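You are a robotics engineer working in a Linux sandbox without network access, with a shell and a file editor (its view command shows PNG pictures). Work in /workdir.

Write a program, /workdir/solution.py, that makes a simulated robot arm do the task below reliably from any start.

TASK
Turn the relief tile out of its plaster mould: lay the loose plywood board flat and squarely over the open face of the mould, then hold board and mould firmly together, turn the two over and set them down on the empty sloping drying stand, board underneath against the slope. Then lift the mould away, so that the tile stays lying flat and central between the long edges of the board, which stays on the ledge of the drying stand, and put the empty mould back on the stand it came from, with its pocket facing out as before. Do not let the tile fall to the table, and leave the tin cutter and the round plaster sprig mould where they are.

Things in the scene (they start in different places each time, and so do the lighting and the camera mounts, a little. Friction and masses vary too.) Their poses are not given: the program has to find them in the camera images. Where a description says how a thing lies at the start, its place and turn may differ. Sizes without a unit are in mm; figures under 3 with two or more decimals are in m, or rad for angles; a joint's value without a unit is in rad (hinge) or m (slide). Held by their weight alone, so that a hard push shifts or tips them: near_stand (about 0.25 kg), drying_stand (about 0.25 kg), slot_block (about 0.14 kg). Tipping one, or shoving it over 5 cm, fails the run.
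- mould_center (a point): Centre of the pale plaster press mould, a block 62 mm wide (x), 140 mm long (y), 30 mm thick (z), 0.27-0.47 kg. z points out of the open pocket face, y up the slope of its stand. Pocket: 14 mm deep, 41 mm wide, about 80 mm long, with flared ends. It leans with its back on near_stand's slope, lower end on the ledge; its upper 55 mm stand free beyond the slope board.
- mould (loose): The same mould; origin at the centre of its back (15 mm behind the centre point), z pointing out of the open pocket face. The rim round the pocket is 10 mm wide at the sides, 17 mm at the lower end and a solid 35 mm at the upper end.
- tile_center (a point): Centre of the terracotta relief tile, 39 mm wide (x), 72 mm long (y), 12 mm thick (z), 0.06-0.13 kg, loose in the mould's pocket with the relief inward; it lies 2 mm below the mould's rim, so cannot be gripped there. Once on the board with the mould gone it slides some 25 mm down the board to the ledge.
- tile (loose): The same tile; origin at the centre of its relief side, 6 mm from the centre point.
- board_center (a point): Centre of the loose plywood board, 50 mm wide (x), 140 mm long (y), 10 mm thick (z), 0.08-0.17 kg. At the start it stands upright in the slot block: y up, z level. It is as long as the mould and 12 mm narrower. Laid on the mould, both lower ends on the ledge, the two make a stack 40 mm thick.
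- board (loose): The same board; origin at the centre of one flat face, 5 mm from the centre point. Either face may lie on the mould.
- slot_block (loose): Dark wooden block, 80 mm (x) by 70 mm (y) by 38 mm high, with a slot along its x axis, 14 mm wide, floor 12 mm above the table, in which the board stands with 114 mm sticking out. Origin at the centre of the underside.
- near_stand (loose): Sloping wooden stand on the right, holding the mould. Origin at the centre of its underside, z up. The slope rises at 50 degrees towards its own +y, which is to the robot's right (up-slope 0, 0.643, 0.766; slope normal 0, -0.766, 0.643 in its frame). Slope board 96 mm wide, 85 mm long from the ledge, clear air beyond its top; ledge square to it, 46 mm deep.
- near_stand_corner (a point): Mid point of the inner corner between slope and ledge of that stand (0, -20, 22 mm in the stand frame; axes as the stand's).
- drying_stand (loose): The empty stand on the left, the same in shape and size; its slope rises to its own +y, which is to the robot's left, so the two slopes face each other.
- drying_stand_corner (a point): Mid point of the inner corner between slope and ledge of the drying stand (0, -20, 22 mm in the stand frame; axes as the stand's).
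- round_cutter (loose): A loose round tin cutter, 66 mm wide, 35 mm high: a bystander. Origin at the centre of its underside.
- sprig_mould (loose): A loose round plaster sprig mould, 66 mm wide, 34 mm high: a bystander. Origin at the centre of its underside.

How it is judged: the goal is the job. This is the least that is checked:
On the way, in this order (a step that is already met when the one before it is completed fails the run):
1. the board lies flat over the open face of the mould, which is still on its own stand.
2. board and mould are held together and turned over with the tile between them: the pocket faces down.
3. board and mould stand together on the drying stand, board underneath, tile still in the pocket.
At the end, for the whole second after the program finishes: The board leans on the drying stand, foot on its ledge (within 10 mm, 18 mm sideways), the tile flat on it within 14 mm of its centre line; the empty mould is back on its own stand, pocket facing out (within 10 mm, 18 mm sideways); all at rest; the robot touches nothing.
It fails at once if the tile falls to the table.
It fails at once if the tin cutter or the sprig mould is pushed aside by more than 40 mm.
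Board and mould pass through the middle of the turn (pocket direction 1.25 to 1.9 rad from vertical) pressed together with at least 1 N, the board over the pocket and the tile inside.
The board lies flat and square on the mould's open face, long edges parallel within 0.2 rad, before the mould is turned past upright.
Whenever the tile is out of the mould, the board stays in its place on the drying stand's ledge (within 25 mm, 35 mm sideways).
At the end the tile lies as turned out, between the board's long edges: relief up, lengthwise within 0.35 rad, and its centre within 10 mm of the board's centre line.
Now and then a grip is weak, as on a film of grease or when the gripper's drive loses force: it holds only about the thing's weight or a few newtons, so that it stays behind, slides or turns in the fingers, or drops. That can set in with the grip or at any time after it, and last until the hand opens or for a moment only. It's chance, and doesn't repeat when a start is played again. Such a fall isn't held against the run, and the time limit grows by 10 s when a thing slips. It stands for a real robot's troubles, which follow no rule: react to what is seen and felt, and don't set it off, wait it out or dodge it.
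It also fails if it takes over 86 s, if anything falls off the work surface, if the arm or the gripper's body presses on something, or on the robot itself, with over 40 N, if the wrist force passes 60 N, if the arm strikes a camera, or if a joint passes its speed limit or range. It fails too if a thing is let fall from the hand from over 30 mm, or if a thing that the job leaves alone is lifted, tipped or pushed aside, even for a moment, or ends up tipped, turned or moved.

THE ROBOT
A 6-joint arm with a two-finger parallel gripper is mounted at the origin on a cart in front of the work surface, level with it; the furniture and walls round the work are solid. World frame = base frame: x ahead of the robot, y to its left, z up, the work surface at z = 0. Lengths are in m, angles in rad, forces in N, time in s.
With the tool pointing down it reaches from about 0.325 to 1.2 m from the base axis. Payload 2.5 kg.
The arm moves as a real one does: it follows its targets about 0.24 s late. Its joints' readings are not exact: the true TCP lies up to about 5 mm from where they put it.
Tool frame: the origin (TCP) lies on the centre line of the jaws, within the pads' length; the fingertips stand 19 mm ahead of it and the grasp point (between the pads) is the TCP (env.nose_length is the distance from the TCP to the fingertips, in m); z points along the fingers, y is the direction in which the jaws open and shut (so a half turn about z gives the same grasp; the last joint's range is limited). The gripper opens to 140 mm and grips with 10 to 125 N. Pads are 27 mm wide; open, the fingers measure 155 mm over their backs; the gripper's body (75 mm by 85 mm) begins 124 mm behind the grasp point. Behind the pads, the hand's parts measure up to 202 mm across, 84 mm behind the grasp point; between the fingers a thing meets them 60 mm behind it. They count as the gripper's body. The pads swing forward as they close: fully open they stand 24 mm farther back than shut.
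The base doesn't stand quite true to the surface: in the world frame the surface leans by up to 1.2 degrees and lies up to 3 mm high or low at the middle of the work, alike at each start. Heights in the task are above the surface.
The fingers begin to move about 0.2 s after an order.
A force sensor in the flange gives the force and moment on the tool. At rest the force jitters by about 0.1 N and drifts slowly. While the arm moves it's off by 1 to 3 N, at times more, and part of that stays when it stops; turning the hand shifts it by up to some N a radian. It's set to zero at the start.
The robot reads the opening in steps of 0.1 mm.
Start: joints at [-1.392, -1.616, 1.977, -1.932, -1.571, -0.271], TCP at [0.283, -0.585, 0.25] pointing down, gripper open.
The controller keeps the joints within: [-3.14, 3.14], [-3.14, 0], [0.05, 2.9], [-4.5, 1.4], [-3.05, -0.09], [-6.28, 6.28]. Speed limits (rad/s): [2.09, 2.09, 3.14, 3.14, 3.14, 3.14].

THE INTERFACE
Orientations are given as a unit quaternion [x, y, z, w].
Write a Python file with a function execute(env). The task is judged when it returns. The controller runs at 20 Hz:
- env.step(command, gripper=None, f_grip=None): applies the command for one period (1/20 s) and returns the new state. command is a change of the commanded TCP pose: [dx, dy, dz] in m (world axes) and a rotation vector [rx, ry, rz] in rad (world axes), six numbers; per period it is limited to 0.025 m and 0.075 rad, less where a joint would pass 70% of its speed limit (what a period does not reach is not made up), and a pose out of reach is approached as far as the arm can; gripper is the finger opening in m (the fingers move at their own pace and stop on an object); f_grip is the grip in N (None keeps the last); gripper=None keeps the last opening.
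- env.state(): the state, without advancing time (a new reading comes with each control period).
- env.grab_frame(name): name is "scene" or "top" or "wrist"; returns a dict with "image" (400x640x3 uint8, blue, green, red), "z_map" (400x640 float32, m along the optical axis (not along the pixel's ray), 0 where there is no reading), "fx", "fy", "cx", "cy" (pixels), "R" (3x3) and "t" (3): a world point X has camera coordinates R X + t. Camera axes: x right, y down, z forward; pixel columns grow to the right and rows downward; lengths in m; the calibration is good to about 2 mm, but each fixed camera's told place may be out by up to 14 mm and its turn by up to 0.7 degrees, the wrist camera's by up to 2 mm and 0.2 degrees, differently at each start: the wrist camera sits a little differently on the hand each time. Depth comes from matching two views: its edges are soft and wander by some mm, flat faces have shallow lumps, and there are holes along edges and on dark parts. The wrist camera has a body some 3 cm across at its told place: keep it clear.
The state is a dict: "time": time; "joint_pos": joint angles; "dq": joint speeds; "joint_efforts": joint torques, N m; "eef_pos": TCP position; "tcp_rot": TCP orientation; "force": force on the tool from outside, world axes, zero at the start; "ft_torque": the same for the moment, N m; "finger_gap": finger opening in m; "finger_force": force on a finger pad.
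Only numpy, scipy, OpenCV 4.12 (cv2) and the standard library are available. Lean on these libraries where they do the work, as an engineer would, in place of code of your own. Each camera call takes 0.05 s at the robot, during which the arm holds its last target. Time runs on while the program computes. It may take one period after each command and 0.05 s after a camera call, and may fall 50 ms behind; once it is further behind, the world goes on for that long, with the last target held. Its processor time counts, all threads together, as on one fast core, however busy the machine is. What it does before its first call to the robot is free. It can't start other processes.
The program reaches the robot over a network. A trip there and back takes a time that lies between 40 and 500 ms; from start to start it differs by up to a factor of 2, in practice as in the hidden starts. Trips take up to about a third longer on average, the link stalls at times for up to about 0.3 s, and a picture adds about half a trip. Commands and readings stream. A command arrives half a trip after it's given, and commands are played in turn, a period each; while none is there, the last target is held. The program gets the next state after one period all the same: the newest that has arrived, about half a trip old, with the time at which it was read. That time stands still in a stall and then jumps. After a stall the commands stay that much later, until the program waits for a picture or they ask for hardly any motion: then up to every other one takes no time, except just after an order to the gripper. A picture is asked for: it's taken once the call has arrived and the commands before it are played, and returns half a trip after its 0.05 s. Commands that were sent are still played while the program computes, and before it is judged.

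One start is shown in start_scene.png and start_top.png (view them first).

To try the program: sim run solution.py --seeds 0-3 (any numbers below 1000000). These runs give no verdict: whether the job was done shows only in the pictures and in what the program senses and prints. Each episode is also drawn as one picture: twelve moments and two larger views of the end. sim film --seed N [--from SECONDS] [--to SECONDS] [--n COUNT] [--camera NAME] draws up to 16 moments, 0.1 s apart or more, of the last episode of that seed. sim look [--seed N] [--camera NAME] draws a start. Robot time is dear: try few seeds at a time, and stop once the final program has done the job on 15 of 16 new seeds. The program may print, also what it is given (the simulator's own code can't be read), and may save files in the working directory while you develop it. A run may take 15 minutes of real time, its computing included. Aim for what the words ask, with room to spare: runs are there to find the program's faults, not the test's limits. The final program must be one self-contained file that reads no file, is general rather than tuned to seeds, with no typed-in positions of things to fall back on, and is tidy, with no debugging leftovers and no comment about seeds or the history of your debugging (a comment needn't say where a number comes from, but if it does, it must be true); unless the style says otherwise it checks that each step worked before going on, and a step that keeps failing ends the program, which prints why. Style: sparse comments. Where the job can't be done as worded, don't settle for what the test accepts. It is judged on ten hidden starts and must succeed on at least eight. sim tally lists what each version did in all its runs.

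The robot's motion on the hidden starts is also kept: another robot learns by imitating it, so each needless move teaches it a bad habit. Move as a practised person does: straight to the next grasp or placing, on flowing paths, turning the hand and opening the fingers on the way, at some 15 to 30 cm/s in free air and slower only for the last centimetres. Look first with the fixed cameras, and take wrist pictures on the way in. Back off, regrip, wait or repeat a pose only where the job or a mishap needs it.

View /workdir/start_scene.png

View /workdir/start_top.png

```bash
cd /workdir; ls -la; sim --help; sim run --help; sim look --help; sim film --help; python3 -V; nproc
```

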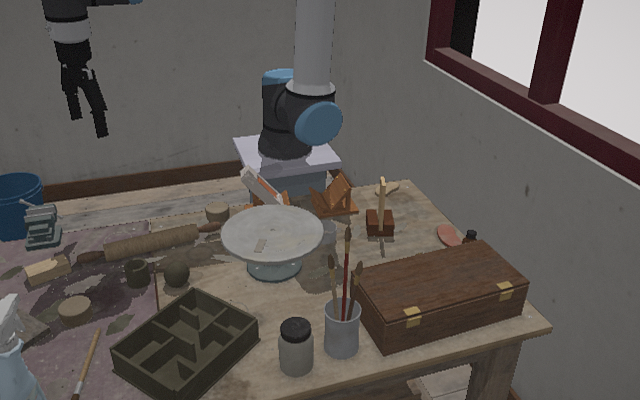

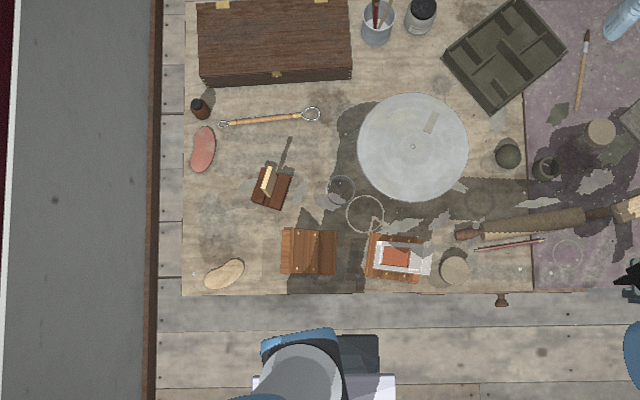

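```text
total 812
drwxr-xr-x  3 agent agent   4096 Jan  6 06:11 .
drwxr-xr-x 23 root  root    4096 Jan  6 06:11 ..
drwxr-xr-x  2 agent agent   4096 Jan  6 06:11 pics
-rw-r--r--  1 agent agent 377054 Jan  1  1970 start_scene.png
-rw-r--r--  1 agent agent 436863 Jan  1  1970 start_top.png
usage: sim [-h] {run,look,film,tally} ...

positional arguments:
  {run,look,film,tally}

options:
  -h, --help            show this help message and exit
usage: sim run [-h] [--seeds SEEDS] [--film] program

positional arguments:
  program

options:
  -h, --help     show this help message and exit
  --seeds SEEDS
  --film
usage: sim look [-h] [--seed SEED] [--camera CAMERA]

options:
  -h, --help       show this help message and exit
  --seed SEED
  --camera CAMERA
usage: sim film [-h] [--seed SEED] [--from START] [--to STOP] [--n N]
                [--camera CAMERA]

options:
  -h, --help       show this help message and exit
  --seed SEED
  --from START
  --to STOP
  --n N
  --camera CAMERA
Python 3.13.15
4
```

```bash
cd /workdir; mkdir -p data; cat > cap.py <<'E'
import numpy as np, pickle, time, os
def execute(env):
    s=env.state(); print(s, env.nose_length, [a for a in dir(env) if not a.startswith('_')])
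    d={}
    for n in ['top','scene','wrist']:
        d[n]=env.grab_frame(n); print(n, env.state()['time'], {k:v for k,v in d[n].items() if k not in('image','z_map')})
    d['s']=s
    k=len(os.listdir('/workdir/data'))
    pickle.dump(d,open(f'/workdir/data/c{k}.pkl','wb'))
E
sim run cap.py --seeds 0-5; ls data pics; python3 -c "import matplotlib"; pip list 2>/dev/null
```

```text
seed 0: ran (1.68 s)
  peaks (forces smoothed over 0.04 s; joint_speed as a share of its limit): {'wrist_N': 0.04, 'joint_speed': 0.0}
  printed:
    {'time': 0.0, 'joint_pos': array([-1.39200699, -1.61630363,  1.97741313, -1.93189749, -1.57079938,
           -0.27101771]), 'dq': array([ 0.00175684, -0.00095069, -0.0041108 , -0.00129061, -0.00257636,
           -0.00043115]), 'joint_efforts': array([-4.54275463e-01, -4.04971993e+01, -4.47042758e+01, -4.28933078e+00,
           -3.43433225e-02,  1.21776030e-02]), 'eef_pos': array([ 0.28260274, -0.58535755,  0.25020699]), 'tcp_rot': array([ 8.46992261e-01, -5.31605219e-01, -3.93843919e-06, -2.05014466e-06]), 'force': array([0., 0., 0.]), 'ft_torque': array([-6.96674228e-05, -9.80242896e-04,  5.92959122e-04]), 'finger_force': 0.0, 'finger_gap': 0.14001} 0.019 ['PlanningError', 'grab_frame', 'nose_length', 'state', 'step']
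    top 0.1 {'fx': 617.2313108972314, 'fy': 617.2313108972314, 'cx': 330.17614703139793, 'cy': 194.7212630134218, 'R': array([[-0.00303626, -0.99999464,  0.00122148],
           [-0.99398757,  0.00288432, -0.10945497],
           [ 0.10945086, -0.00154647, -0.99399101]]), 't': array([0.01118701, 0.5426725 , 1.33890439])}
    scene 0.225 {'fx': 543.1254043009042, 'fy': 543.1254043009042, 'cx': 327.27677662827307, 'cy': 198.15855578530054, 'R': array([[ 0.34237833,  0.9394927 , -0.01142563],
           [ 0.47172972, -0.18240332, -0.86267033],
           [-0.81255655,  0.28996982, -0.50563757]]), 't': array([-0.15763766, -0.15576454,  1.92895839])}
    wrist 0.3583 {'fx': 379.3204133651747, 'fy': 379.3204133651747, 'cx': 322.21289855382753, 'cy': 202.3067519035522, 'R': array([[-9.01448097e-01, -4.32886886e-01, -5.21447657e-04],
           [-4.23353245e-01,  8.81342449e-01,  2.09779686e-01],
           [-9.03513010e-02,  1.89326255e-01, -9.77748542e-01]]), 't': array([0.00316923, 0.60870191, 0.5962062 ])}
seed 1: ran (1.72 s)
  peaks (forces smoothed over 0.04 s; joint_speed as a share of its limit): {'wrist_N': 0.04, 'joint_speed': 0.0}
  printed:
    {'time': 0.0, 'joint_pos': array([-1.39199864, -1.61629598,  1.97740149, -1.93190581, -1.57079703,
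           -0.27099562]), 'dq': array([-6.88104398e-04,  7.72828034e-04, -3.58933215e-03,  3.37227604e-05,
            4.22716049e-03,  2.65380443e-03]), 'joint_efforts': array([-4.47622861e-01, -4.05374275e+01, -4.46890922e+01, -4.28477488e+00,
           -4.43144673e-04,  2.84746578e-02]), 'eef_pos': array([ 0.28261014, -0.58536459,  0.25021082]), 'tcp_rot': array([ 8.46988610e-01, -5.31611038e-01,  1.07912420e-06,  1.70203506e-06]), 'force': array([0., 0., 0.]), 'ft_torque': array([0.01136157, 0.00757394, 0.00428117]), 'finger_force': 0.0, 'finger_gap': 0.14001} 0.019 ['PlanningError', 'grab_frame', 'nose_length', 'state', 'step']
    top 0.1083 {'fx': 617.2313108972314, 'fy': 617.2313108972314, 'cx': 330.17614703139793, 'cy': 194.7212630134218, 'R': array([[-1.89812754e-02, -9.99819823e-01, -1.81936814e-04],
           [-9.96143016e-01,  1.89270633e-02, -8.56788030e-02],
           [ 8.56668091e-02, -1.44505787e-03, -9.96322794e-01]]), 't': array([0.0115387 , 0.49956065, 1.34139171])}
    scene 0.2417 {'fx': 543.1254043009042, 'fy': 543.1254043009042, 'cx': 327.27677662827307, 'cy': 198.15855578530054, 'R': array([[ 0.33524622,  0.94207571,  0.0101653 ],
           [ 0.498686  , -0.16828706, -0.85028921],
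           [-0.79932612,  0.29012553, -0.52621756]]), 't': array([-0.18861084, -0.21597791,  1.93113245])}
    wrist 0.4 {'fx': 379.3204133651747, 'fy': 379.3204133651747, 'cx': 322.21289855382753, 'cy': 202.3067519035522, 'R': array([[-9.01447997e-01, -4.32887095e-01, -5.21447646e-04],
           [-4.23353441e-01,  8.81342331e-01,  2.09779788e-01],
           [-9.03513893e-02,  1.89326326e-01, -9.77748520e-01]]), 't': array([0.00316881, 0.60870193, 0.59620596])}
seed 2: ran (1.8 s)
  peaks (forces smoothed over 0.04 s; joint_speed as a share of its limit): {'wrist_N': 0.04, 'joint_speed': 0.0}
  printed:
    {'time': 0.0, 'joint_pos': array([-1.3919874 , -1.61629569,  1.97740686, -1.93189827, -1.57080611,
           -0.27098892]), 'dq': array([-0.001129  , -0.00143462,  0.00167817,  0.00145652,  0.002514  ,
           -0.00303089]), 'joint_efforts': array([-4.54165255e-01, -4.05644694e+01, -4.47054746e+01, -4.28994235e+00,
           -3.15596631e-02, -2.21918491e-02]), 'eef_pos': array([ 0.2826127 , -0.58535658,  0.25020622]), 'tcp_rot': array([ 8.46989817e-01, -5.31609114e-01, -6.72223487e-06, -1.10789359e-07]), 'force': array([0., 0., 0.]), 'ft_torque': array([-0.00017441,  0.00165059,  0.0012447 ]), 'finger_force': 0.0, 'finger_gap': 0.14001} 0.019 ['PlanningError', 'grab_frame', 'nose_length', 'state', 'step']
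    top 0.2167 {'fx': 617.2313108972314, 'fy': 617.2313108972314, 'cx': 330.17614703139793, 'cy': 194.7212630134218, 'R': array([[-0.03047957, -0.99950293, -0.00805504],
           [-0.99342359,  0.03118204, -0.11016921],
           [ 0.11036562,  0.00464416, -0.99388021]]), 't': array([0.01554337, 0.5295403 , 1.36687088])}
    scene 0.3417 {'fx': 543.1254043009042, 'fy': 543.1254043009042, 'cx': 327.27677662827307, 'cy': 198.15855578530054, 'R': array([[ 0.32274383,  0.94625643,  0.02086094],
           [ 0.50217758, -0.15251436, -0.85120917],
           [-0.80228056,  0.28519841, -0.52441184]]), 't': array([-0.15197229, -0.19880241,  1.91793088])}
    wrist 0.475 {'fx': 379.3204133651747, 'fy': 379.3204133651747, 'cx': 322.21289855382753, 'cy': 202.3067519035522, 'R': array([[-9.01448097e-01, -4.32886886e-01, -5.21559966e-04],
           [-4.23353249e-01,  8.81342401e-01,  2.09779880e-01],
           [-9.03512863e-02,  1.89326478e-01, -9.77748500e-01]]), 't': array([0.00317016, 0.6087028 , 0.59620503])}
seed 3: ran (1.72 s)
  peaks (forces smoothed over 0.04 s; joint_speed as a share of its limit): {'wrist_N': 0.04, 'joint_speed': 0.0}
  printed:
    {'time': 0.0, 'joint_pos': array([-1.3919955 , -1.61629719,  1.97739852, -1.93189922, -1.57078578,
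           -0.27100002]), 'dq': array([-0.00171126,  0.0019161 , -0.00018324,  0.00216032, -0.00032677,
           -0.00220061]), 'joint_efforts': array([-4.79841591e-01, -4.06099024e+01, -4.47123859e+01, -4.25552483e+00,
           -1.70831167e-02, -4.49293608e-03]), 'eef_pos': array([ 0.28261563, -0.58536231,  0.25021273]), 'tcp_rot': array([ 8.46990614e-01, -5.31607844e-01,  4.42426027e-06, -2.97085609e-06]), 'force': array([0., 0., 0.]), 'ft_torque': array([-0.00894434,  0.00140093,  0.00681849]), 'finger_force': 0.0, 'finger_gap': 0.14001} 0.019 ['PlanningError', 'grab_frame', 'nose_length', 'state', 'step']
    top 0.1083 {'fx': 617.2313108972314, 'fy': 617.2313108972314, 'cx': 330.17614703139793, 'cy': 194.7212630134218, 'R': array([[-1.21873693e-02, -9.99925329e-01,  8.96849721e-04],
           [-9.95584575e-01,  1.20509671e-02, -9.30920433e-02],
           [ 9.30742841e-02, -2.02743685e-03, -9.95657103e-01]]), 't': array([-0.00376382,  0.51975521,  1.36796081])}
    scene 0.2583 {'fx': 543.1254043009042, 'fy': 543.1254043009042, 'cx': 327.27677662827307, 'cy': 198.15855578530054, 'R': array([[ 0.3234608 ,  0.9460054 ,  0.02113994],
           [ 0.4991294 , -0.15159847, -0.85316337],
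           [-0.80389237,  0.28651648, -0.52121527]]), 't': array([-0.17029588, -0.1913273 ,  1.92700438])}
    wrist 0.3917 {'fx': 379.3204133651747, 'fy': 379.3204133651747, 'cx': 322.21289855382753, 'cy': 202.3067519035522, 'R': array([[-9.01447997e-01, -4.32887095e-01, -5.21447646e-04],
           [-4.23353441e-01,  8.81342331e-01,  2.09779788e-01],
           [-9.03513893e-02,  1.89326326e-01, -9.77748520e-01]]), 't': array([0.00316944, 0.60870206, 0.59620623])}
seed 4: ran (1.66 s)
  peaks (forces smoothed over 0.04 s; joint_speed as a share of its limit): {'wrist_N': 0.04, 'joint_speed': 0.0}
  printed:
    {'time': 0.0, 'joint_pos': array([-1.39199667, -1.61629562,  1.9774045 , -1.93189253, -1.57079528,
           -0.27100059]), 'dq': array([-0.00039758,  0.0009868 , -0.00157582, -0.0013973 , -0.00126017,
            0.00040987]), 'joint_efforts': array([-4.59515360e-01, -4.05882721e+01, -4.47125234e+01, -4.27777668e+00,
           -5.89952453e-02, -1.68811638e-02]), 'eef_pos': array([ 0.28261079, -0.58535788,  0.25020703]), 'tcp_rot': array([ 8.46990454e-01, -5.31608099e-01, -3.88526934e-06, -5.03541488e-06]), 'force': array([0., 0., 0.]), 'ft_torque': array([ 0.00158666, -0.00296757,  0.01388679]), 'finger_force': 0.0, 'finger_gap': 0.14001} 0.019 ['PlanningError', 'grab_frame', 'nose_length', 'state', 'step']
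    top 0.0917 {'fx': 617.2313108972314, 'fy': 617.2313108972314, 'cx': 330.17614703139793, 'cy': 194.7212630134218, 'R': array([[-0.03815237, -0.99926423,  0.00392478],
           [-0.9930222 ,  0.03747487, -0.11181473],
           [ 0.11158538, -0.00816339, -0.99372132]]), 't': array([0.0104367 , 0.53758822, 1.32064371])}
    scene 0.2083 {'fx': 543.1254043009042, 'fy': 543.1254043009042, 'cx': 327.27677662827307, 'cy': 198.15855578530054, 'R': array([[ 0.31283629,  0.94978365,  0.00666892],
           [ 0.50688644, -0.1610103 , -0.84684226],
           [-0.80324317,  0.26830338, -0.53180232]]), 't': array([-0.14819427, -0.1995964 ,  1.93903713])}
    wrist 0.3333 {'fx': 379.3204133651747, 'fy': 379.3204133651747, 'cx': 322.21289855382753, 'cy': 202.3067519035522, 'R': array([[-9.01448137e-01, -4.32886802e-01, -5.21612539e-04],
           [-4.23353199e-01,  8.81342481e-01,  2.09779646e-01],
           [-9.03511208e-02,  1.89326297e-01, -9.77748551e-01]]), 't': array([0.00316864, 0.60870177, 0.59620587])}
seed 5: ran (1.82 s)
  peaks (forces smoothed over 0.04 s; joint_speed as a share of its limit): {'wrist_N': 0.04, 'joint_speed': 0.0}
  printed:
    {'time': 0.0, 'joint_pos': array([-1.39199487, -1.61630448,  1.97740233, -1.93191196, -1.5707937 ,
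           -0.27101108]), 'dq': array([ 0.00094956,  0.00388096, -0.00229386, -0.00297477,  0.00146135,
           -0.00048674]), 'joint_efforts': array([-4.56480879e-01, -4.06444982e+01, -4.47432507e+01, -4.26363700e+00,
           -6.72290216e-02,  1.41888927e-02]), 'eef_pos': array([ 0.28261366, -0.58536436,  0.25021633]), 'tcp_rot': array([ 8.46993722e-01, -5.31602892e-01,  6.96257524e-06,  5.68441141e-06]), 'force': array([0., 0., 0.]), 'ft_torque': array([-0.01336452, -0.00470045, -0.00114018]), 'finger_force': 0.0, 'finger_gap': 0.14001} 0.019 ['PlanningError', 'grab_frame', 'nose_length', 'state', 'step']
    top 0.0917 {'fx': 617.2313108972314, 'fy': 617.2313108972314, 'cx': 330.17614703139793, 'cy': 194.7212630134218, 'R': array([[-0.02523236, -0.99968015,  0.00171047],
           [-0.99255161,  0.02484837, -0.11926382],
           [ 0.11918317, -0.00470703, -0.99286113]]), 't': array([0.0065698 , 0.52813258, 1.35111069])}
    scene 0.3833 {'fx': 543.1254043009042, 'fy': 543.1254043009042, 'cx': 327.27677662827307, 'cy': 198.15855578530054, 'R': array([[ 0.33340915,  0.94269129, -0.01309477],
           [ 0.47995874, -0.18167298, -0.85827416],
           [-0.81146654,  0.27987151, -0.51302435]]), 't': array([-0.17407984, -0.17393471,  1.92745615])}
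    wrist 0.5 {'fx': 379.3204133651747, 'fy': 379.3204133651747, 'cx': 322.21289855382753, 'cy': 202.3067519035522, 'R': array([[-9.01448199e-01, -4.32886673e-01, -5.21608257e-04],
           [-4.23353052e-01,  8.81342502e-01,  2.09779854e-01],
           [-9.03511876e-02,  1.89326496e-01, -9.77748506e-01]]), 't': array([0.00317049, 0.60870277, 0.59620531])}
6 run
data:
c0.pkl
c1.pkl
c2.pkl
c3.pkl
c4.pkl
c5.pkl

pics:
Traceback (most recent call last):
  File "<string>", line 1, in <module>
    import matplotlib
ModuleNotFoundError: No module named 'matplotlib'
```

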